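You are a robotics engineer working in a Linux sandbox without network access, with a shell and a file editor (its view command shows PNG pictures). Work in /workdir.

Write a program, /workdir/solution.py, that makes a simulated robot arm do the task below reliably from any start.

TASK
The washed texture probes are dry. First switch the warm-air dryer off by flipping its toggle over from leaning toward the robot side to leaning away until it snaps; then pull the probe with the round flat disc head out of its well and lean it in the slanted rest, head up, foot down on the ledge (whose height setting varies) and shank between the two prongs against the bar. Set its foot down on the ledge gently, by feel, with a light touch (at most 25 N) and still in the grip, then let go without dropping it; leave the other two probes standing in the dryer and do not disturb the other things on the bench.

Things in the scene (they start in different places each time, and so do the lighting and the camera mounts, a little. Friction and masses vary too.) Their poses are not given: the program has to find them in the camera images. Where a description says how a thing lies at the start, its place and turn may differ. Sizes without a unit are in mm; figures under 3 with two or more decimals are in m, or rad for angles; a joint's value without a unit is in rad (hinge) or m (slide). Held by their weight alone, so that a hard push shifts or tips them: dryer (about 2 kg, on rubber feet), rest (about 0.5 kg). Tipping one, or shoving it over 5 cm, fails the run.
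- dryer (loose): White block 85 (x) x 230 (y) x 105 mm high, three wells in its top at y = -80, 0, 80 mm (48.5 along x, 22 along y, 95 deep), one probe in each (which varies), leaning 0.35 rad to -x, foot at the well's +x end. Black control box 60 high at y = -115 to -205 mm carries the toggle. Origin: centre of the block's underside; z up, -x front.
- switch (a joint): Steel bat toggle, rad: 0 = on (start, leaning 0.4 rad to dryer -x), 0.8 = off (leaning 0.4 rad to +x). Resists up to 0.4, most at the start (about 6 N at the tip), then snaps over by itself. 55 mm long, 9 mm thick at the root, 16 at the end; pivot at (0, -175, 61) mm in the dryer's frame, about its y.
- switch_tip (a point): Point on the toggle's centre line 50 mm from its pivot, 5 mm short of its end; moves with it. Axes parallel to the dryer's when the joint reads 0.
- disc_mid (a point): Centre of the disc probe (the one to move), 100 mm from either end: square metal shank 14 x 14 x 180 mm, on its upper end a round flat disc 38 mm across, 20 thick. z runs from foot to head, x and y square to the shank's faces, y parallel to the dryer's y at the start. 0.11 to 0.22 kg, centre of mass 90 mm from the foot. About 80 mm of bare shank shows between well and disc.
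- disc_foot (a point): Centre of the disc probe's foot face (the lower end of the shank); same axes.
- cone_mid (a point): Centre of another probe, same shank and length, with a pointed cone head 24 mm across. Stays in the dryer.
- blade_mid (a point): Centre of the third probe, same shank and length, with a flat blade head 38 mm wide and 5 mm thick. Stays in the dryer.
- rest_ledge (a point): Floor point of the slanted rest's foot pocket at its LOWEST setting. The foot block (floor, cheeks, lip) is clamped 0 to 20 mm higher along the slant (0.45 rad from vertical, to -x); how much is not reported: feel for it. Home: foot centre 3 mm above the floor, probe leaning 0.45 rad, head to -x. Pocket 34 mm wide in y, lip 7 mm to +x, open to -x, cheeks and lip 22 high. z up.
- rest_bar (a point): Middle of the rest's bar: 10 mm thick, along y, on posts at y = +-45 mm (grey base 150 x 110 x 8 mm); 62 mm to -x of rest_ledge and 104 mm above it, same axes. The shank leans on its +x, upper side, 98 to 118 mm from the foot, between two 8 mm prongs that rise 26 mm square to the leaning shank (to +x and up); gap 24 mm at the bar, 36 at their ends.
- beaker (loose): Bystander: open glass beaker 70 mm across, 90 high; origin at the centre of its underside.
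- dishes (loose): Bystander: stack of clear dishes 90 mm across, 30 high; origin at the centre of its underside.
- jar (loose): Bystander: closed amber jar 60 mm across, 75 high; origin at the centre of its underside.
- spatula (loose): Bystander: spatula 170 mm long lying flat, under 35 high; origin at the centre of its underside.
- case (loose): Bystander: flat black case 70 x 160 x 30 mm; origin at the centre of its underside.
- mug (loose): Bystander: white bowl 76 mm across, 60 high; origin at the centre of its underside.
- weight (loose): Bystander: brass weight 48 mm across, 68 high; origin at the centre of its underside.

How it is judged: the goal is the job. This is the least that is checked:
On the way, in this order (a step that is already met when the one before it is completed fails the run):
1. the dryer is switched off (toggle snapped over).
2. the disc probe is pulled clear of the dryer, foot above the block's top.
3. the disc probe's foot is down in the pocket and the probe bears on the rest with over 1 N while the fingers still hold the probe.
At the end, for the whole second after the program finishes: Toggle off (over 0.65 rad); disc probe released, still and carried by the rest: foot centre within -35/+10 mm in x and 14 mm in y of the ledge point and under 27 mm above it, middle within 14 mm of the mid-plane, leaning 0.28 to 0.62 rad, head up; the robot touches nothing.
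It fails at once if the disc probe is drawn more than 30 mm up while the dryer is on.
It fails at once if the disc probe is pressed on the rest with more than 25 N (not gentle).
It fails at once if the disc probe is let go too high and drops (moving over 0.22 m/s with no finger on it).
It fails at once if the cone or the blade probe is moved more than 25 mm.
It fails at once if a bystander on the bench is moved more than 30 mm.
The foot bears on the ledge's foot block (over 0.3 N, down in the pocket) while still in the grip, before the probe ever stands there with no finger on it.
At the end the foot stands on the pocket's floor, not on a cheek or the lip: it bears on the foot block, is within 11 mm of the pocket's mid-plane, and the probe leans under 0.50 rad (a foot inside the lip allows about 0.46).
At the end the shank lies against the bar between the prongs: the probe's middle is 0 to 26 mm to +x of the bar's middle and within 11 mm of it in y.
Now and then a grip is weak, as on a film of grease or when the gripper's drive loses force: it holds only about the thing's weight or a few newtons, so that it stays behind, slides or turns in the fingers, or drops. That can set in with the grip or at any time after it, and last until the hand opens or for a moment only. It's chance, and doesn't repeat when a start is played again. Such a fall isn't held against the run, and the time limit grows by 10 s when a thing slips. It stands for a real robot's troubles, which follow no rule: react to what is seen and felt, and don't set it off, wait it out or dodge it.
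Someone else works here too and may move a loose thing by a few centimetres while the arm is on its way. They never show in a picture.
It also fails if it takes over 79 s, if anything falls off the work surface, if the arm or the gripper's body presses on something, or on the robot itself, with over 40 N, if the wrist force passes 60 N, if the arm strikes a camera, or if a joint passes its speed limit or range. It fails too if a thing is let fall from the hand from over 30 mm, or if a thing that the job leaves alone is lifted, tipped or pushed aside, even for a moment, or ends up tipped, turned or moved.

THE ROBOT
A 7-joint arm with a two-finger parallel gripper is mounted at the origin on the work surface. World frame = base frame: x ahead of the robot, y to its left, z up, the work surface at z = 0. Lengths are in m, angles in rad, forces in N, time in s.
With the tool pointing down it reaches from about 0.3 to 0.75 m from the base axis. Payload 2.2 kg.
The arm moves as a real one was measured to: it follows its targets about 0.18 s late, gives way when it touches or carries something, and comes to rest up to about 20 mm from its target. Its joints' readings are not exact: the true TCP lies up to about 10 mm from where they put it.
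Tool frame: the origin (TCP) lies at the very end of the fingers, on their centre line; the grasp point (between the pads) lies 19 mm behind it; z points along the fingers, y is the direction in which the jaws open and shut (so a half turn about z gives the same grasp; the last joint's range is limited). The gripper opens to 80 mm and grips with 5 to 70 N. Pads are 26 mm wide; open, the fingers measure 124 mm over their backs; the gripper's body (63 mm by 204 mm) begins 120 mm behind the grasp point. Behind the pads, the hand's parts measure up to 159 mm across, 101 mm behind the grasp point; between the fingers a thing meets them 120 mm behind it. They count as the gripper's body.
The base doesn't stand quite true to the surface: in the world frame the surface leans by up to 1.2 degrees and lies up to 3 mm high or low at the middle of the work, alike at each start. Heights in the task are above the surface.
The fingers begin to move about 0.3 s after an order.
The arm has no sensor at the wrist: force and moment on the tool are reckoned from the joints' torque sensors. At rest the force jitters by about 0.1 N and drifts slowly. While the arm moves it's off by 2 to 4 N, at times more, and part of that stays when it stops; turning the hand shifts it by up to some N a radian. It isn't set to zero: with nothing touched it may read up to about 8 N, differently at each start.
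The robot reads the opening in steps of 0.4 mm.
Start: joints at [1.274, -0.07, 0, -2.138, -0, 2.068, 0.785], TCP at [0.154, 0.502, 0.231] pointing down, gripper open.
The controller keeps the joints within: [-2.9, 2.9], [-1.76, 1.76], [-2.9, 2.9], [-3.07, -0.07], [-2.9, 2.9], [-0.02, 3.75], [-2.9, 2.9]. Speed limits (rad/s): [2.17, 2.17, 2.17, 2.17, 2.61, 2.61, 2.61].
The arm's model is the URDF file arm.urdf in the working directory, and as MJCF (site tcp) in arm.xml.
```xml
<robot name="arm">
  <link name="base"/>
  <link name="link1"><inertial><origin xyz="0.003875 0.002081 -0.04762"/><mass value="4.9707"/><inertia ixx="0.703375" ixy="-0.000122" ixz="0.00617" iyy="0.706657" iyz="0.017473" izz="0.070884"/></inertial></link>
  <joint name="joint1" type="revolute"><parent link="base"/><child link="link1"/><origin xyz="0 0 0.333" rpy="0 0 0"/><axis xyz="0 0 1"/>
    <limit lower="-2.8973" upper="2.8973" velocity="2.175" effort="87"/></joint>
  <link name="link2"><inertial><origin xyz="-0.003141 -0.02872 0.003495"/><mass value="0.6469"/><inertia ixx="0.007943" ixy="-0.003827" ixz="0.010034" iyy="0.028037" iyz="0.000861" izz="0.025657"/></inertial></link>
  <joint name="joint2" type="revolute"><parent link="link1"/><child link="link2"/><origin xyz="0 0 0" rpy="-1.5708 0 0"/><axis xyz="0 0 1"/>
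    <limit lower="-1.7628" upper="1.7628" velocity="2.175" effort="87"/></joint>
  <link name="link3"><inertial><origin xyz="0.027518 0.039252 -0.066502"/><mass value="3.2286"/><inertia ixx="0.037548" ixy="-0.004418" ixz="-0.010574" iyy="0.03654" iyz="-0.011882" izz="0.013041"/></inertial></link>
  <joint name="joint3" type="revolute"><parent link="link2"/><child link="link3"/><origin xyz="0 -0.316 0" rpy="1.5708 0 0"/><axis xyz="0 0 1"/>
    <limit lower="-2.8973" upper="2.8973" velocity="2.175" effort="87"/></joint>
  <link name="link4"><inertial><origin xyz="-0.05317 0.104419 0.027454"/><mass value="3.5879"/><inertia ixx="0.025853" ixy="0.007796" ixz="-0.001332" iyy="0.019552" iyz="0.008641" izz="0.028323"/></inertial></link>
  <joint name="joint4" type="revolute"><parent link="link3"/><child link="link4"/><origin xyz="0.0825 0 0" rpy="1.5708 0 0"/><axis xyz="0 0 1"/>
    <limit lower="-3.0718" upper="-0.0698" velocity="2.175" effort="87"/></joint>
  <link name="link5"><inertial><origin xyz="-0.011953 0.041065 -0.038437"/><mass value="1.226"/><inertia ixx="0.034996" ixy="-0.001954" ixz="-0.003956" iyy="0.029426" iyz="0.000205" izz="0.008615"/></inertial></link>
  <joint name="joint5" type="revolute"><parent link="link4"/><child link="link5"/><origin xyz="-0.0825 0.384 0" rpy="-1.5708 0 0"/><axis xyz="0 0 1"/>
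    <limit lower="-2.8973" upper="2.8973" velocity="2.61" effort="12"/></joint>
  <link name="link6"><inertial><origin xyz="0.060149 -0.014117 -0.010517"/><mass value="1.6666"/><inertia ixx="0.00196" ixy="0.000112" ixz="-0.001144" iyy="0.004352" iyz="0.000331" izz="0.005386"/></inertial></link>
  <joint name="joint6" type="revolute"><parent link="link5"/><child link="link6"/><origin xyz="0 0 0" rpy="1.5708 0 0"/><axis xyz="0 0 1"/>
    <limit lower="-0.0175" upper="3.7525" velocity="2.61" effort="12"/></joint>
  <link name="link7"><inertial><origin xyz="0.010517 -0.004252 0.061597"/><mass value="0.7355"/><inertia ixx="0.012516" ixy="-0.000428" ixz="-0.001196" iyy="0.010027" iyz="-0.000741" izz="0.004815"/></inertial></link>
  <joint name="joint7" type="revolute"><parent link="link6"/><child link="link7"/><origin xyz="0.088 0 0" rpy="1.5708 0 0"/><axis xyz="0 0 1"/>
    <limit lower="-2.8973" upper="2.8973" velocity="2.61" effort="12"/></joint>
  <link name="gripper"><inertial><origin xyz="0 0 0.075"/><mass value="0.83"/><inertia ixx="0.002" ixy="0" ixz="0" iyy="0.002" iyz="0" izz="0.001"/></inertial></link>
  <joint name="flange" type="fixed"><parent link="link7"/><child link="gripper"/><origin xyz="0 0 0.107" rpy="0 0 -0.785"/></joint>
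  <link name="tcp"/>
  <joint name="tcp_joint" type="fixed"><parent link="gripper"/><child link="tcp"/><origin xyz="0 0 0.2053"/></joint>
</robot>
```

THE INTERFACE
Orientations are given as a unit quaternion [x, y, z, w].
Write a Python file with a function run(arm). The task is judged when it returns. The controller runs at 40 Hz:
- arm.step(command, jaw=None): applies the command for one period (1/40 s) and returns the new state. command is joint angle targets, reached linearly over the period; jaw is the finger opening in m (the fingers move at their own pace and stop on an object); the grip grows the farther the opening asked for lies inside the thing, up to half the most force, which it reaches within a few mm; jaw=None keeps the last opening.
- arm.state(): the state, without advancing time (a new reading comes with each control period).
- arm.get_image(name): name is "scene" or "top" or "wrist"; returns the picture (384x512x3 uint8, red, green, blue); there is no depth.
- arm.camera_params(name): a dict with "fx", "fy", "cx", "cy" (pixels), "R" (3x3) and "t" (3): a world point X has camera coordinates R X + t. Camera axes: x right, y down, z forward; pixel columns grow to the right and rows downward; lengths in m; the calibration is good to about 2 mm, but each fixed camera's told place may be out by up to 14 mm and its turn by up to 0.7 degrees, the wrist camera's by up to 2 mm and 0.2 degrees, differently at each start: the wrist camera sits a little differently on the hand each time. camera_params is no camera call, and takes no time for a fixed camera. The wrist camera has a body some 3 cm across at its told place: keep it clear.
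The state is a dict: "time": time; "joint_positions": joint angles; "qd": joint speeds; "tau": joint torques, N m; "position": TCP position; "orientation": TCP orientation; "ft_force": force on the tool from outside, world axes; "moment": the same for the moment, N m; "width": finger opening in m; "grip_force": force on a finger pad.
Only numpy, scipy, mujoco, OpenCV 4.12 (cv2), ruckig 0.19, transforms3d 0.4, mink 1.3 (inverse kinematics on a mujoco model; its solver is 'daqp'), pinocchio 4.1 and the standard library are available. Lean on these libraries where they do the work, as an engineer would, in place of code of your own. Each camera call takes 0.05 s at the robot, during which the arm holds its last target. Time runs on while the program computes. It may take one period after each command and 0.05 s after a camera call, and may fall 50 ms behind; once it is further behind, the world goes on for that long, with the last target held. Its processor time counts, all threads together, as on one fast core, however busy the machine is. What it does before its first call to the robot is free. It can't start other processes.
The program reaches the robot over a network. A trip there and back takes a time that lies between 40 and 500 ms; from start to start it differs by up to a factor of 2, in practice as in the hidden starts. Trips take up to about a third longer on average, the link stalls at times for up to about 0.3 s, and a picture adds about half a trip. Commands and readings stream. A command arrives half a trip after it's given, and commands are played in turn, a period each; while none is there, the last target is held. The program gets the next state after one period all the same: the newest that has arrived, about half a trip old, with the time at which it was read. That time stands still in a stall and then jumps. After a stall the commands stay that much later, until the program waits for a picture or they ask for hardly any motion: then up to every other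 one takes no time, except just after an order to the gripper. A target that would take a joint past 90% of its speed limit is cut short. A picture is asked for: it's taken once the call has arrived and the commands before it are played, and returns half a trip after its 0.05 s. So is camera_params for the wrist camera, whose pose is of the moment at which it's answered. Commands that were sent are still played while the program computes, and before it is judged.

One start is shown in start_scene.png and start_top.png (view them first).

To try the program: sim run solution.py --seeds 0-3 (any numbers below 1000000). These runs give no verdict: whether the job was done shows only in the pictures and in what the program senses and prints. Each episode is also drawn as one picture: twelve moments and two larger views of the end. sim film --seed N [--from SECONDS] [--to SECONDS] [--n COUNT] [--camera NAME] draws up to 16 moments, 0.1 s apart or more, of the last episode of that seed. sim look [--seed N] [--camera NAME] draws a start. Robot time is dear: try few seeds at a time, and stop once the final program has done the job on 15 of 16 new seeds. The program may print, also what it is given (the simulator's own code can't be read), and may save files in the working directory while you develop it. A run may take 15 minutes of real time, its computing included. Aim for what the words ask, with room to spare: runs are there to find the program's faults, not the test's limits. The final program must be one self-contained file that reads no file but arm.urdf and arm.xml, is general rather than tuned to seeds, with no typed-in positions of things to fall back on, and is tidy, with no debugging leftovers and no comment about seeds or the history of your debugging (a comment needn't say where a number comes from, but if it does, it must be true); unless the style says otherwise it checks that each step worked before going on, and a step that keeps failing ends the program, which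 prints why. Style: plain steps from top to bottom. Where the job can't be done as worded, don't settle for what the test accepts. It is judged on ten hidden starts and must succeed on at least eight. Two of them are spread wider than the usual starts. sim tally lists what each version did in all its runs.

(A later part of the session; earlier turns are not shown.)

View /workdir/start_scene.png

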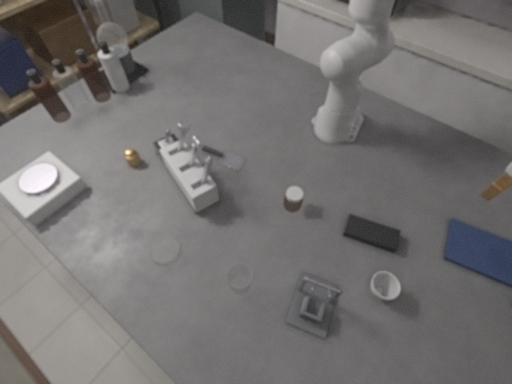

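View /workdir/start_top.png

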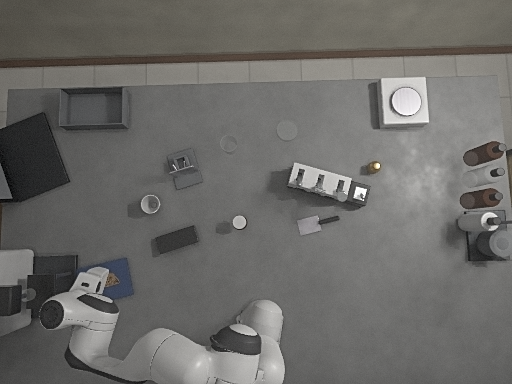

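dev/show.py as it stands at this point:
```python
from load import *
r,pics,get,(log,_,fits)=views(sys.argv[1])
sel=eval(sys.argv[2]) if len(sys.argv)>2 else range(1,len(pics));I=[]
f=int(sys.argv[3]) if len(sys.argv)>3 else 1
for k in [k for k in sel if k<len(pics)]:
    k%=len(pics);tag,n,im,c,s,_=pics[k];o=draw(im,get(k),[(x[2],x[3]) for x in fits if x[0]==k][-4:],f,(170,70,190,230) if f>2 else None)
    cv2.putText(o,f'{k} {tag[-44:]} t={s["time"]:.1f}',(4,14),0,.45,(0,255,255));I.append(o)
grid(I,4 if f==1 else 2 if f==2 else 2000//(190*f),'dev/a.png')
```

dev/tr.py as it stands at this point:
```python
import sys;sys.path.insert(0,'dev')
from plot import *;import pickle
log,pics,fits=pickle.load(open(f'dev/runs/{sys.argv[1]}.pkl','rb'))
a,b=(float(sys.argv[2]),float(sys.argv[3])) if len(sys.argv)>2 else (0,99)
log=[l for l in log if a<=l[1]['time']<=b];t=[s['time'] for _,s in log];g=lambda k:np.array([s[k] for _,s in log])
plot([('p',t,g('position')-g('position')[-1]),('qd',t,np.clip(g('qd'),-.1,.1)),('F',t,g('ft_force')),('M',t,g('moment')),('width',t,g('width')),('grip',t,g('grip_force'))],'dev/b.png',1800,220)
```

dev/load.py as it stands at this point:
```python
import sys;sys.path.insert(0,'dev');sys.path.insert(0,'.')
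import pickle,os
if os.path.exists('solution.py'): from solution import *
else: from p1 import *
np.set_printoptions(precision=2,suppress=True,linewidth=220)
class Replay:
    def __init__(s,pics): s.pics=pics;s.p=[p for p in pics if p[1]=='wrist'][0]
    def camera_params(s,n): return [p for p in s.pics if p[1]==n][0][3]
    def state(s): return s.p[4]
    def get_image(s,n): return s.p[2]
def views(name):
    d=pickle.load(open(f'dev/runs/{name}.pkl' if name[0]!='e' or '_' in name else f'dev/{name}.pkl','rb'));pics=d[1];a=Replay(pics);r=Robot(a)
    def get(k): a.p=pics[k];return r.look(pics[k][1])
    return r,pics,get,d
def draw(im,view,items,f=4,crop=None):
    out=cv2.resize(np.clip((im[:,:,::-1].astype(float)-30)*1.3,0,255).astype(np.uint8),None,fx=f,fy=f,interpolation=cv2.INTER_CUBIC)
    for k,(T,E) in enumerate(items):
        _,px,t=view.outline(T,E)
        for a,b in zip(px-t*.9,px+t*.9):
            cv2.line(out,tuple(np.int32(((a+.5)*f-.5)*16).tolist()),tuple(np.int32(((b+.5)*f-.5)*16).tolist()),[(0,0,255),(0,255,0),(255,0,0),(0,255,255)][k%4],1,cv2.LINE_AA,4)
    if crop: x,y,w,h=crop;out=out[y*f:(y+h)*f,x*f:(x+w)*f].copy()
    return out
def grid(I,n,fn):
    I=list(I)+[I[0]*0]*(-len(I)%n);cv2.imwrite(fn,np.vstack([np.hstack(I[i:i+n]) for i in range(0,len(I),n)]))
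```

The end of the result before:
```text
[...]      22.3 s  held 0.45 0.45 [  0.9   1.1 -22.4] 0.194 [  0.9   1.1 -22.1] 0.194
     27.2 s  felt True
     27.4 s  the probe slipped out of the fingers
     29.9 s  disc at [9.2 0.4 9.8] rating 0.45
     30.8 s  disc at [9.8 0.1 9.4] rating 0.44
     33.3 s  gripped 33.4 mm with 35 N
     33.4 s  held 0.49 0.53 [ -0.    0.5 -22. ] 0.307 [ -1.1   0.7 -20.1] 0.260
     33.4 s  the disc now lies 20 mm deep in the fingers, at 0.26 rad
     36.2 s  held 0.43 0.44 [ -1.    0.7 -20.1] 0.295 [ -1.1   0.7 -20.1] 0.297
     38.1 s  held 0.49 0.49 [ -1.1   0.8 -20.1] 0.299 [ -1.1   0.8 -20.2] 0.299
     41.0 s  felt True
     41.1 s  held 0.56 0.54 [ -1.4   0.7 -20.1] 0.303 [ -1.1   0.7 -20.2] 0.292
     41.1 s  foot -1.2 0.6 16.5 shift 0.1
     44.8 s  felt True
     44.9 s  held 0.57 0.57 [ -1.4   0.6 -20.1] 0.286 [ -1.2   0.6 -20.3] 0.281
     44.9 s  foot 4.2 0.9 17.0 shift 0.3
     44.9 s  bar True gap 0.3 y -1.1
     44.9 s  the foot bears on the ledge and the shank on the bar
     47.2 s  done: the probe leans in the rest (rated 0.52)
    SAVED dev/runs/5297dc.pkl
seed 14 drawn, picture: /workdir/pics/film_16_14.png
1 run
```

```bash
cd /workdir; python3 dev/show.py f_14 "[7,8,9,10]" 3; cp dev/a.png dev/c.png; python3 dev/show.py f_12 "[9,11,12,13]" 3; cp dev/a.png dev/d.png; python3 dev/show.py f_13 "[7,8,9,10,11,12]" 3; python3 -c "
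import cv2,numpy as np
I=[cv2.imread(f'dev/{n}.png') for n in 'cda'];cv2.imwrite('dev/a.png',np.vstack([I[0][:690],I[1][:690],I[2][:690]]));cv2.imwrite('dev/c.png',np.hstack([I[0][690:,:570],I[1][690:,:570],I[2][690:,:570]]))"; python3 dev/tr.py f_14 12 18
```

View /workdir/dev/a.png

View /workdir/dev/c.png

View /workdir/dev/b.png

```text
Traceback (most recent call last):
  File "<string>", line 3, in <module>
    I=[cv2.imread(f'dev/{n}.png') for n in 'cda'];cv2.imwrite('dev/a.png',np.vstack([I[0][:690],I[1][:690],I[2][:690]]));cv2.imwrite('dev/c.png',np.hstack([I[0][690:,:570],I[1][690:,:570],I[2][690:,:570]]))
                                                                                                                                                 ~~~~~~~~~^^^^^^^^^^^^^^^^^^^^^^^^^^^^^^^^^^^^^^^^^^^^^^^^^^^
ValueError: all the input array dimensions except for the concatenation axis must match exactly, but along dimension 0, the array at index 0 has size 690 and the array at index 1 has size 0
```

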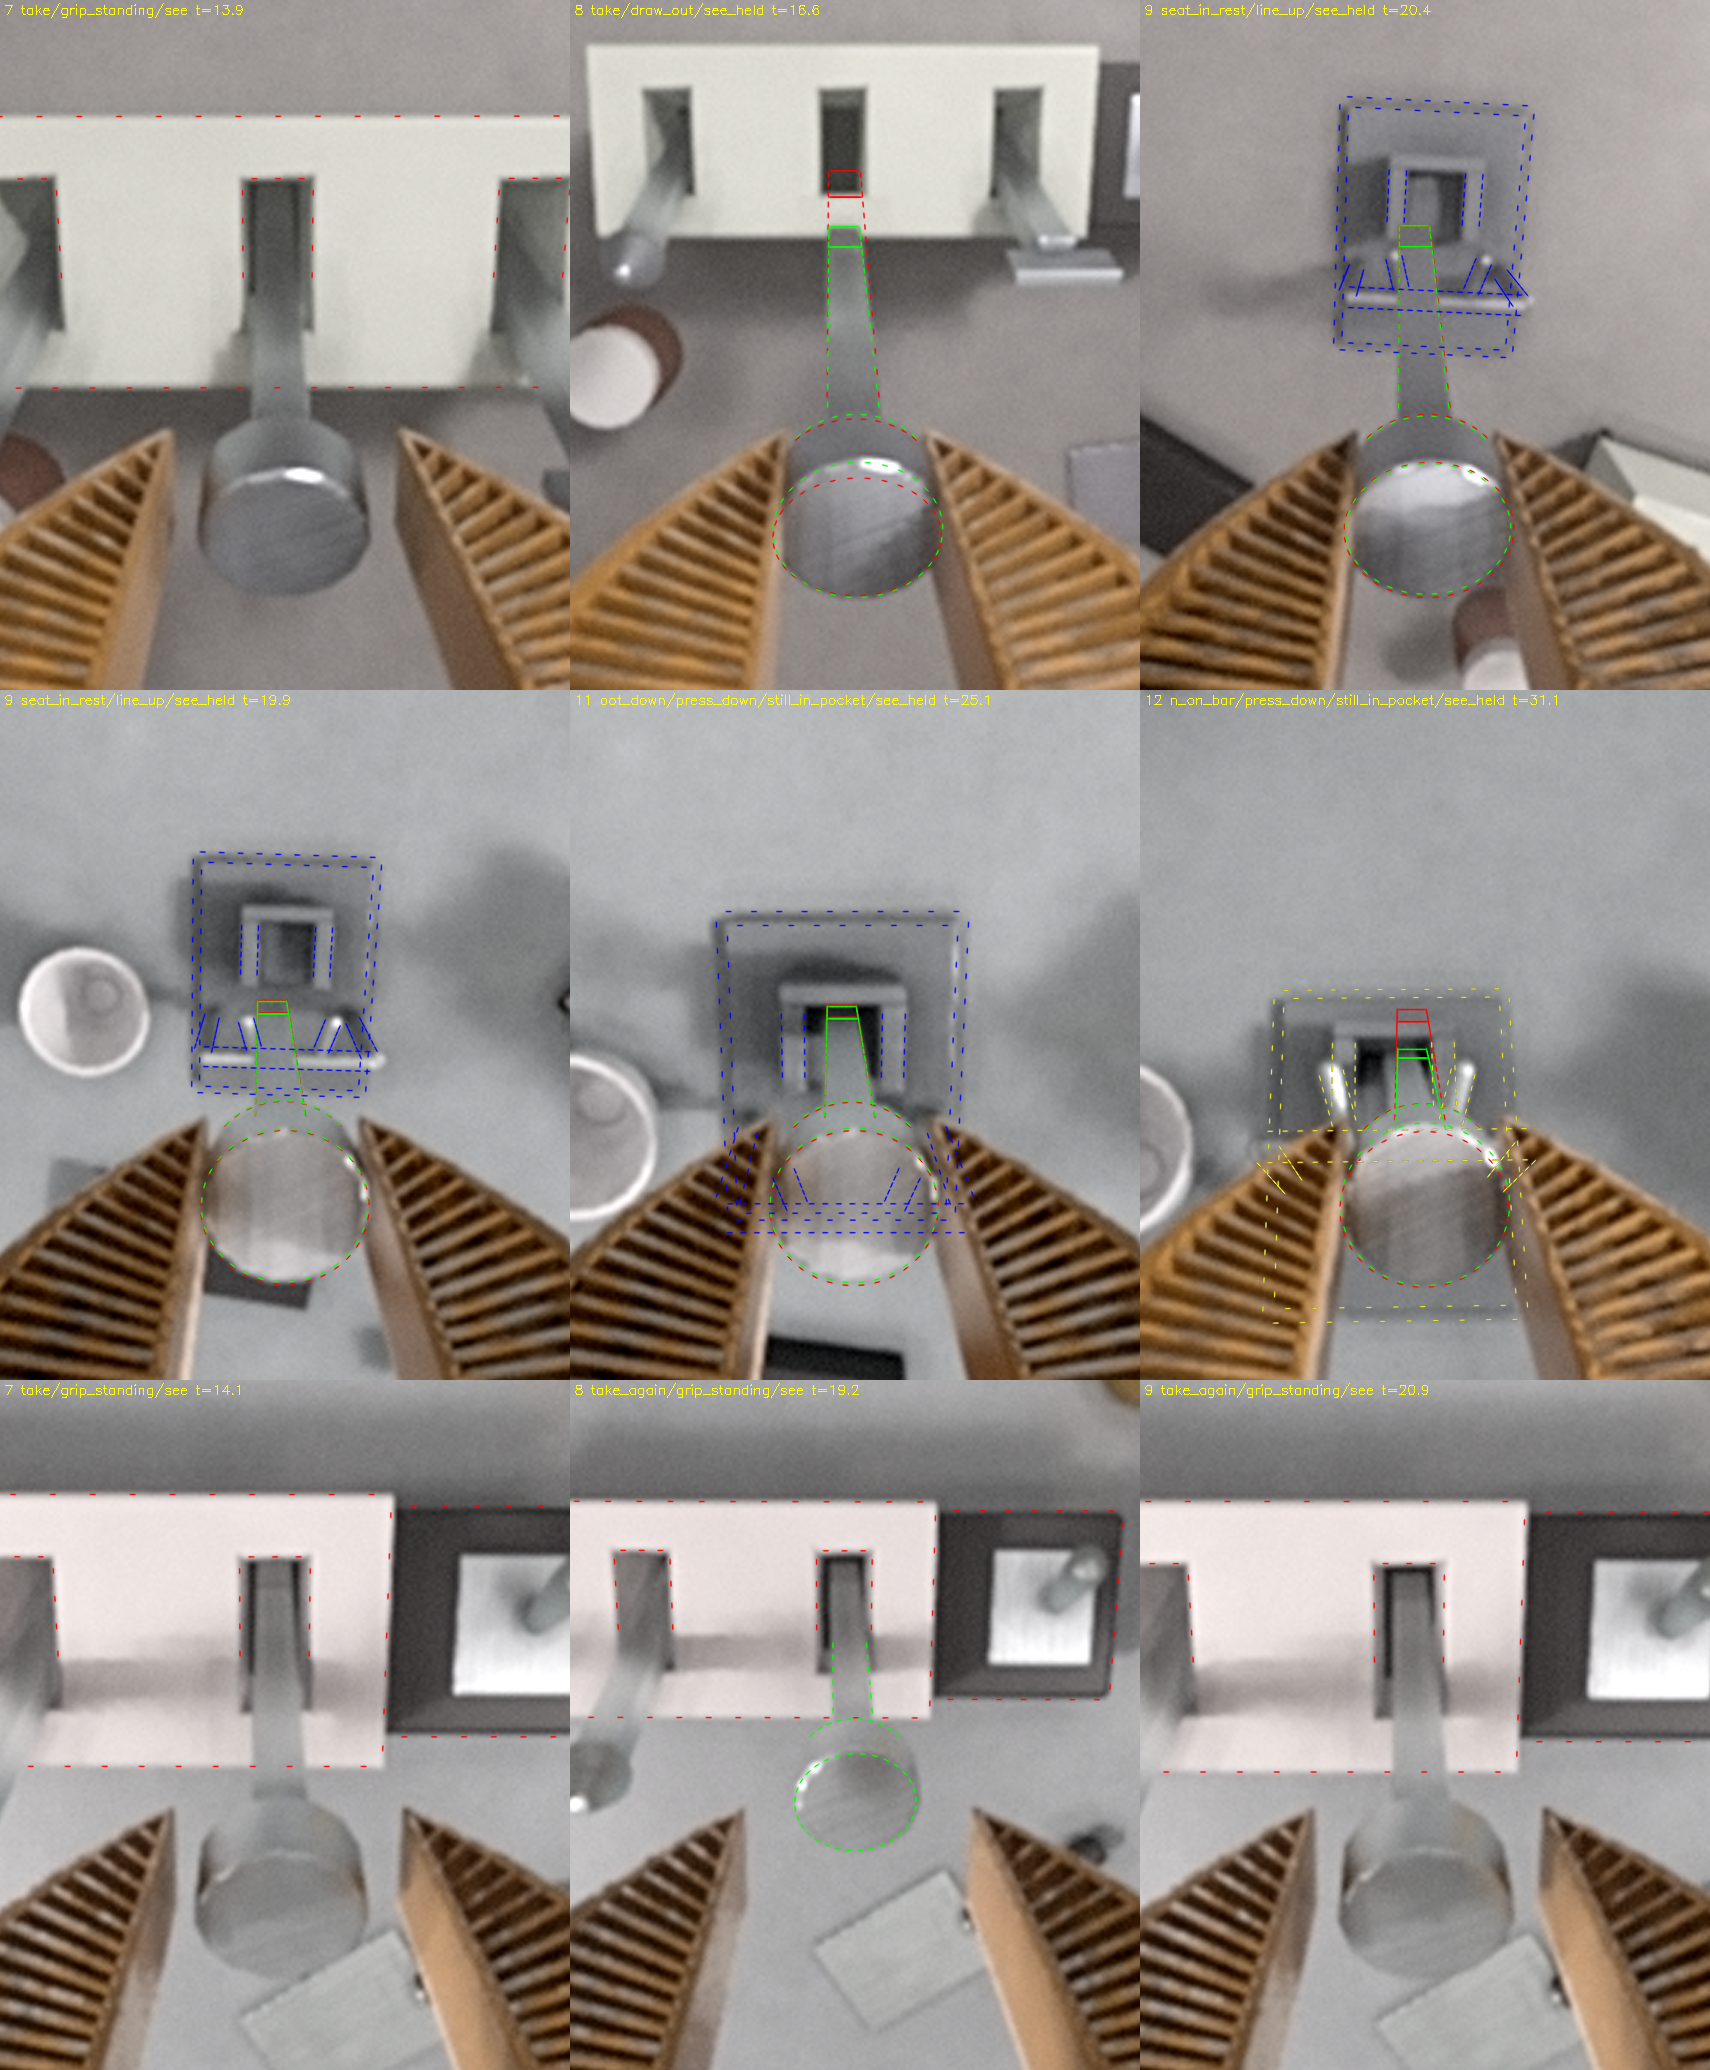

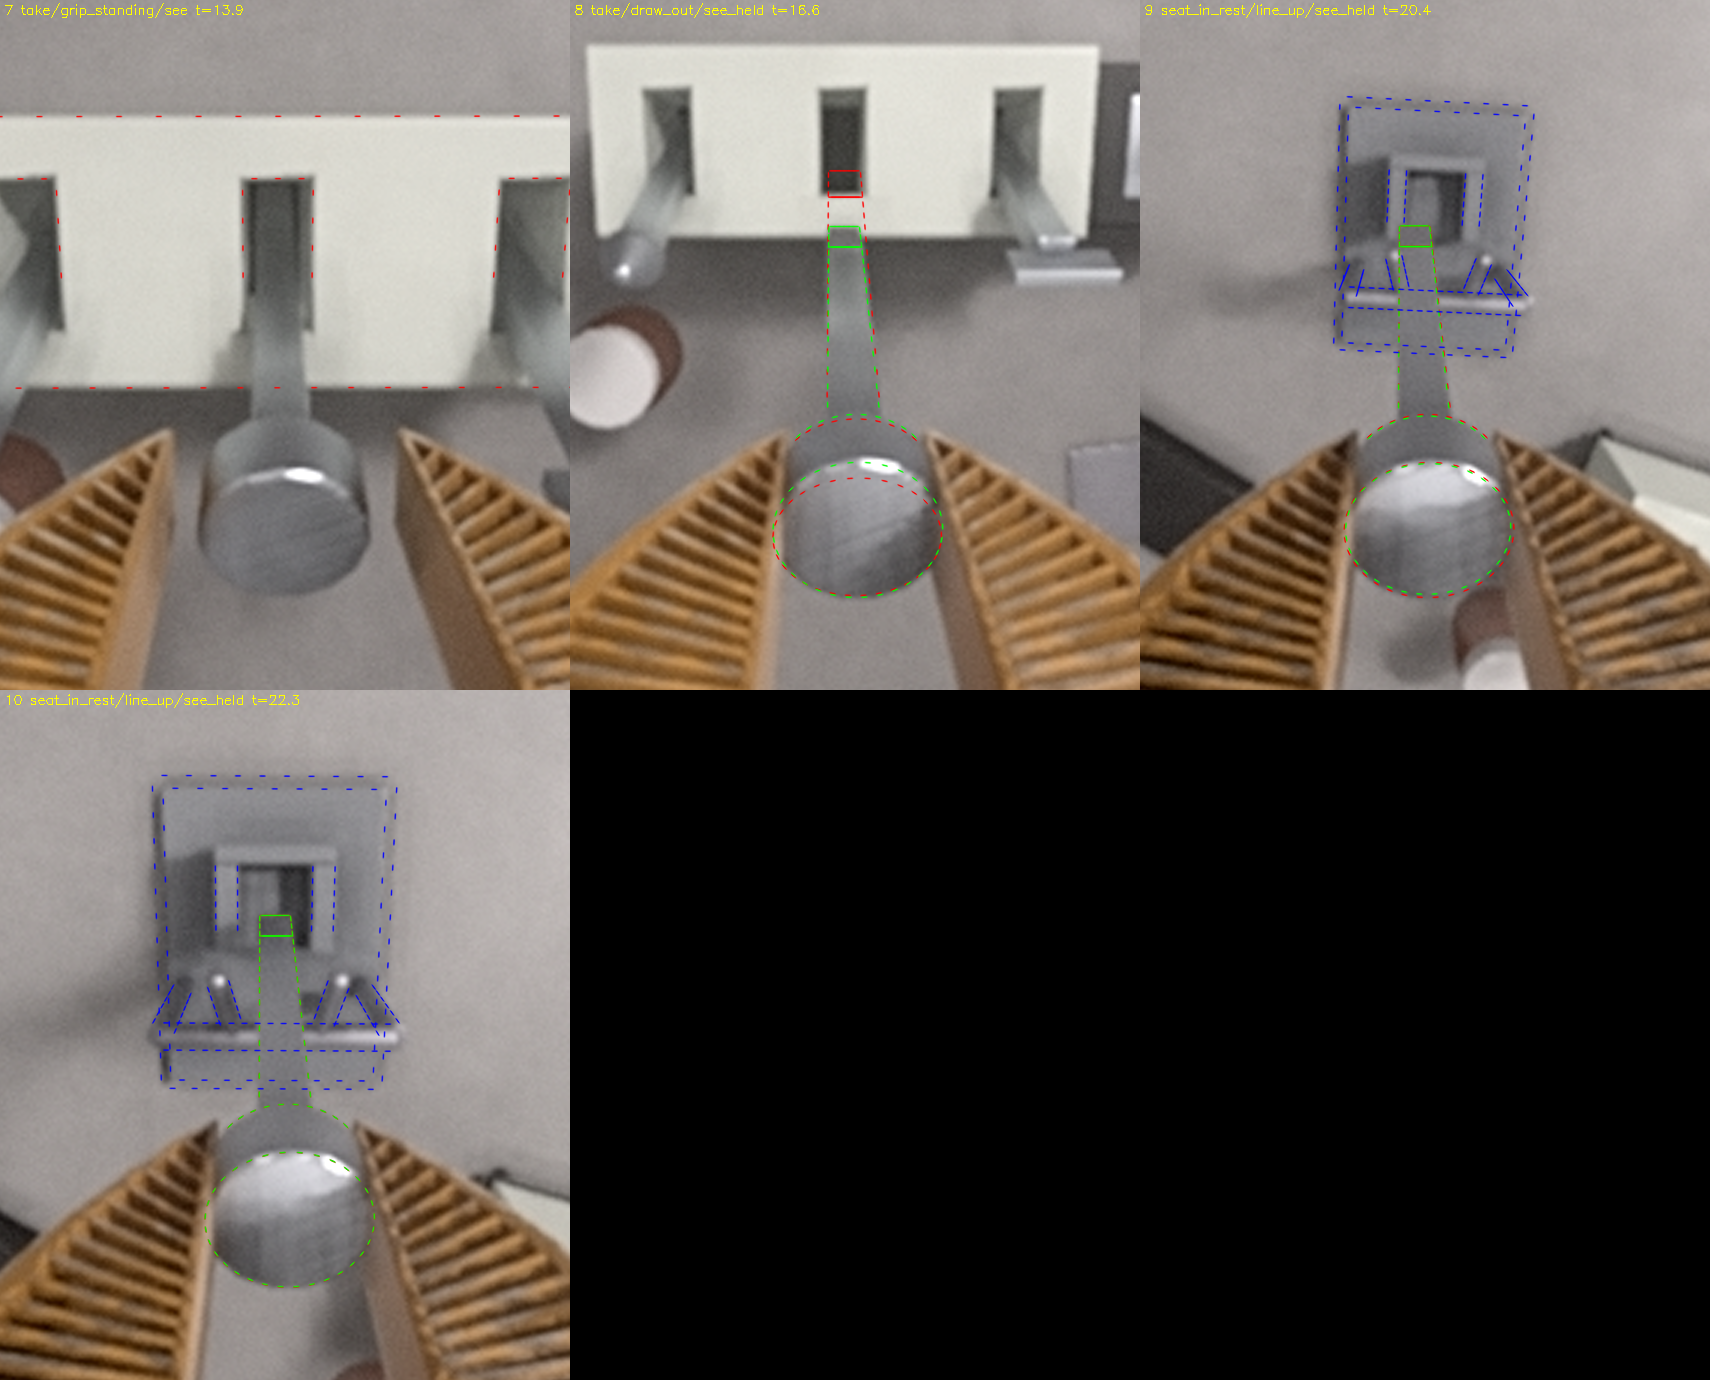

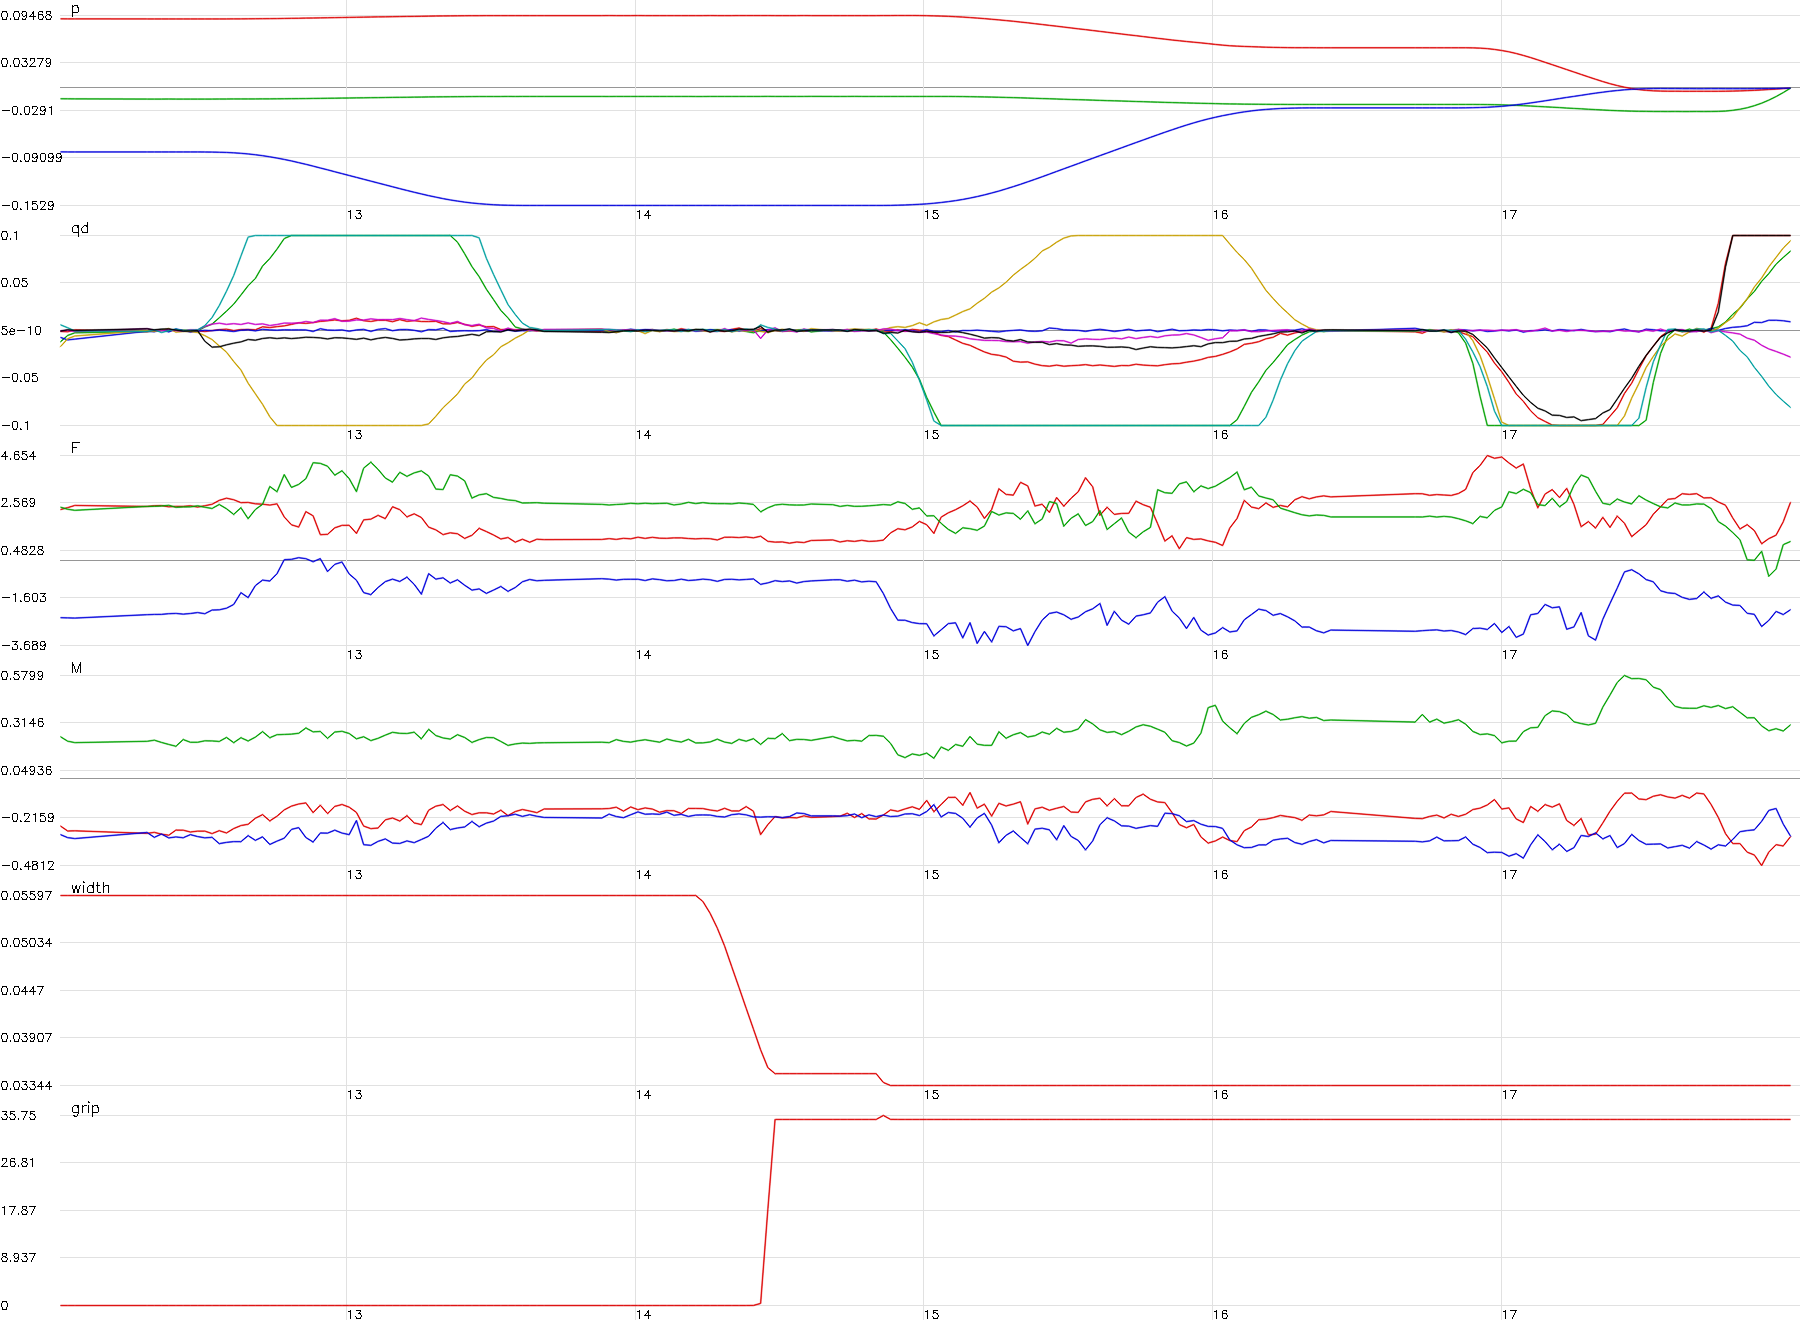

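```bash
cd /workdir; python3 dev/tr.py f_12 22 32; cat > dev/t10.py <<'EOF'
from load import *
for n in sys.argv[1:]:
    r,pics,get,(log,_,fits)=views(n)
    print(n,'rest',[(k,round(q,2)) for k,_,T,E,q in fits if len(E)==len(REST)]);print('   dryer min',min(q for k,_,T,E,q in fits if len(E)==len(DRYER)).round(2),'rest xy',np.array([T[:2,3]*1e3 for k,_,T,E,q in fits if len(E)==len(REST)]).round(1).tolist())
EOF
python3 dev/t10.py c_6 c_7 c_8 c_9 e_10 e_11 f_12 f_13 f_14 | sed 's/np.float[0-9]*//g'
```

View /workdir/dev/b.png

```text
c_6 rest [(9, (0.42)), (10, (0.42)), (11, (0.43)), (12, (0.52)), (13, (0.45))]
   dryer min 0.78 rest xy [[499.4, 298.1], [499.6, 298.2], [499.7, 298.3], [499.7, 298.0], [499.2, 297.9]]
c_7 rest [(9, (0.35)), (10, (0.35)), (11, (0.36)), (12, (0.4)), (13, (0.33)), (14, (0.3)), (15, (0.39)), (16, (0.37)), (17, (0.4)), (18, (0.35)), (19, (0.28)), (20, (0.37)), (21, (0.37)), (22, (0.42)), (23, (0.33))]
   dryer min 0.81 rest xy [[544.4, 246.2], [544.7, 246.9], [545.3, 246.4], [544.9, 246.3], [545.2, 246.4], [533.6, 246.0], [540.4, 246.3], [541.3, 246.1], [541.4, 245.9], [540.2, 246.0], [530.5, 246.0], [537.4, 246.1], [538.3, 245.9], [538.0, 245.7], [538.3, 245.7]]
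c_8 rest [(9, (0.43)), (10, (0.44)), (11, (0.44)), (12, (0.55)), (13, (0.53))]
   dryer min 0.75 rest xy [[454.4, 229.5], [454.1, 229.5], [454.1, 229.4], [454.3, 229.3], [454.0, 229.4]]
c_9 rest [(9, (0.47)), (10, (0.45)), (11, (0.48)), (12, (0.57)), (13, (0.52))]
   dryer min 0.72 rest xy [[597.0, 259.0], [597.0, 258.8], [596.7, 259.2], [596.7, 259.2], [596.5, 259.2]]
e_10 rest [(13, (0.5)), (14, (0.53)), (15, (0.61)), (16, (0.54))]
   dryer min 0.76 rest xy [[599.5, 188.4], [599.4, 188.4], [599.6, 188.1], [599.5, 188.3]]
e_11 rest [(9, (0.32)), (10, (0.36)), (11, (0.39)), (12, (0.4)), (13, (0.37)), (14, (0.37)), (15, (0.36)), (16, (0.37)), (17, (0.45)), (18, (0.26))]
   dryer min 0.77 rest xy [[569.7, 173.1], [569.7, 172.8], [569.9, 173.1], [569.4, 173.1], [569.0, 172.7], [569.8, 173.2], [569.4, 172.8], [569.8, 173.0], [569.8, 173.1], [574.7, 173.1]]
f_12 rest [(9, (0.4)), (10, (0.43)), (11, (0.34)), (12, (0.19)), (12, (0.19))]
   dryer min 0.76 rest xy [[541.3, 330.1], [541.8, 329.8], [541.1, 329.5], [539.1, 327.5], [539.1, 327.5]]
f_13 rest [(11, (0.3)), (12, (0.34)), (13, (0.36)), (14, (0.4)), (15, (0.34))]
   dryer min 0.76 rest xy [[489.4, 292.8], [489.3, 292.5], [488.7, 293.3], [488.9, 292.9], [488.6, 293.2]]
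f_14 rest [(9, (0.39)), (10, (0.44)), (12, (0.34)), (13, (0.37)), (14, (0.41)), (16, (0.38)), (17, (0.45)), (18, (0.49)), (19, (0.47))]
   dryer min 0.76 rest xy [[588.4, 248.7], [588.4, 248.6], [588.4, 248.5], [588.0, 248.6], [588.1, 248.4], [587.8, 248.6], [588.1, 248.5], [588.2, 248.4], [588.3, 248.1]]
```

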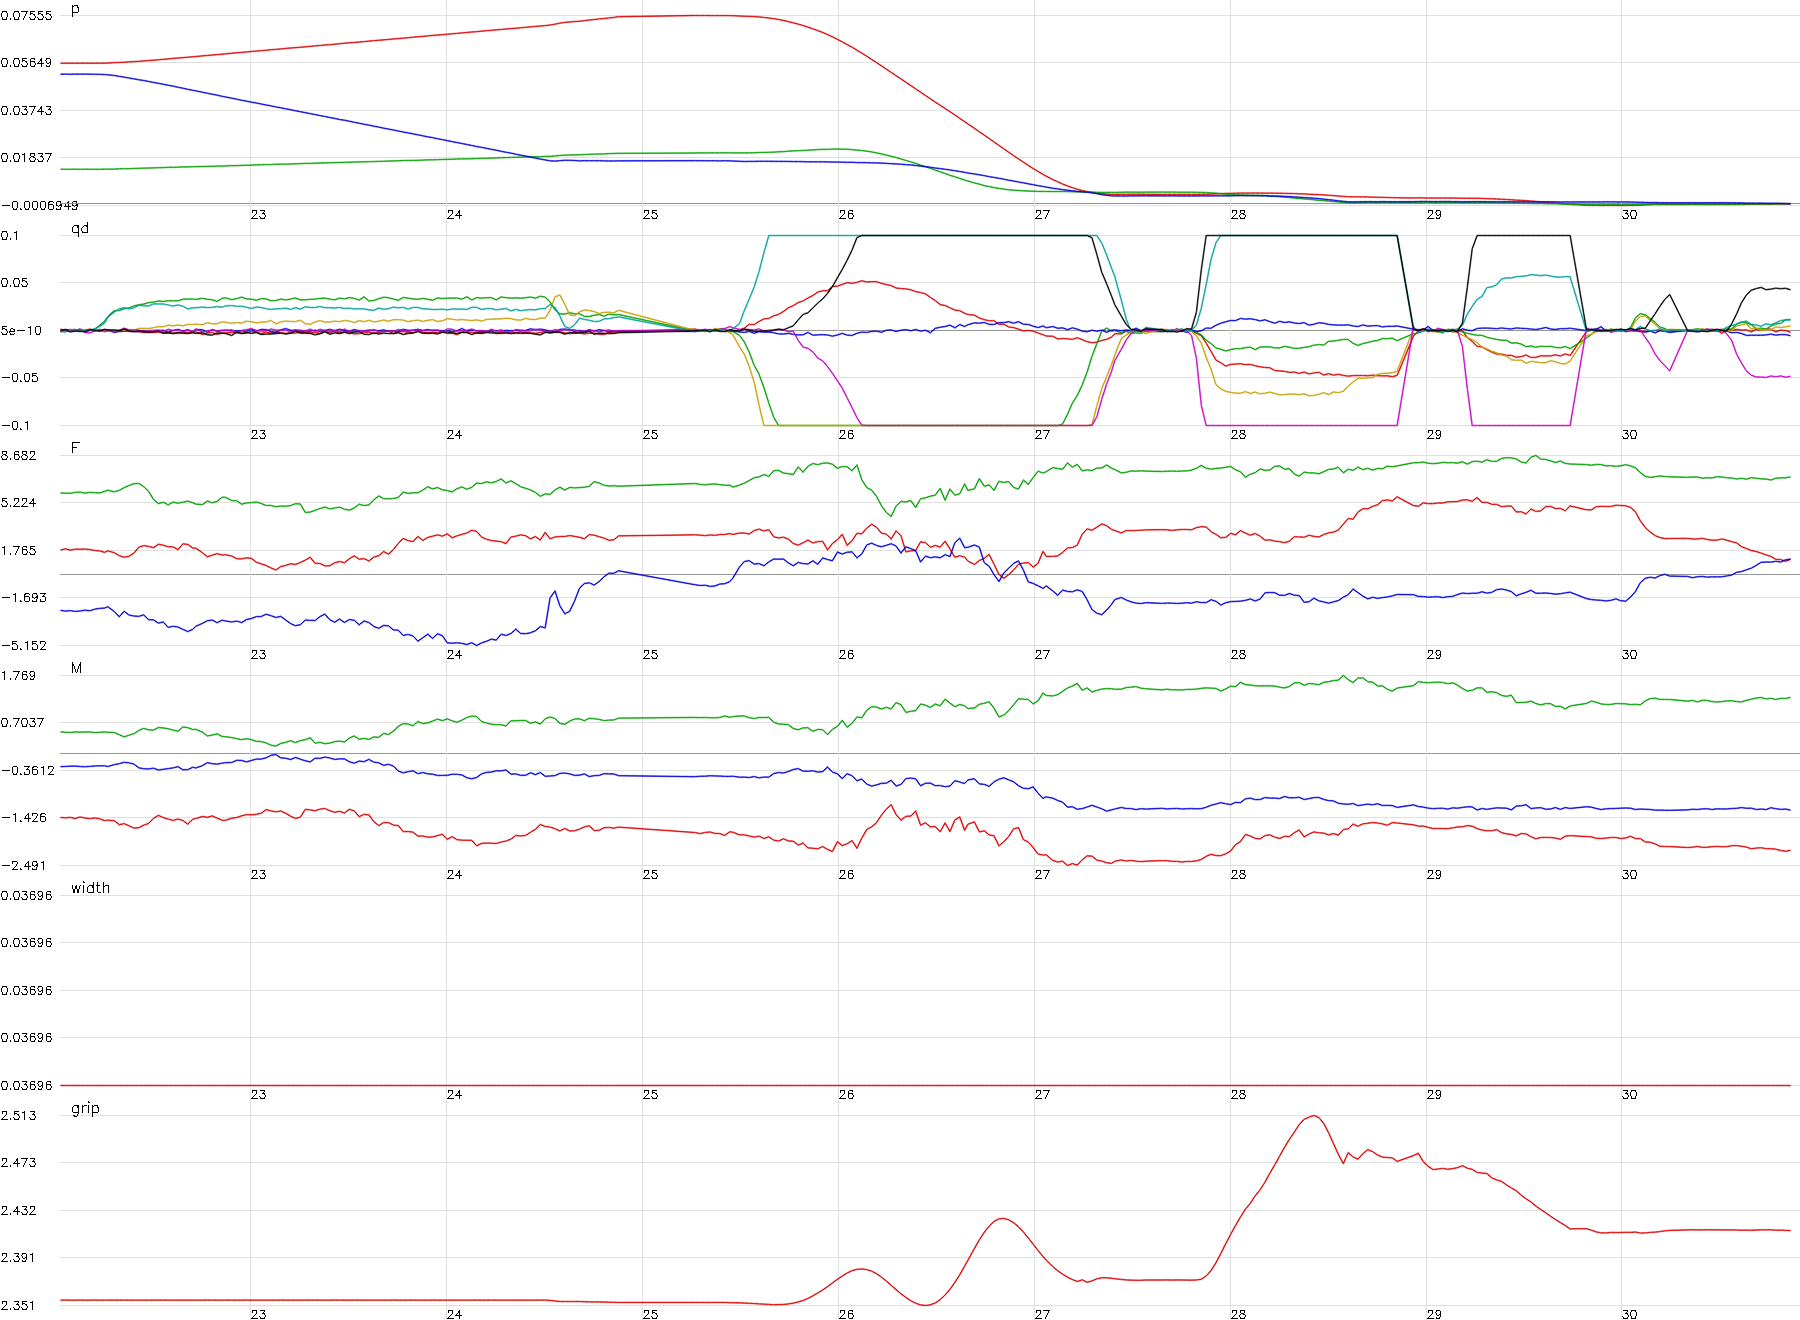

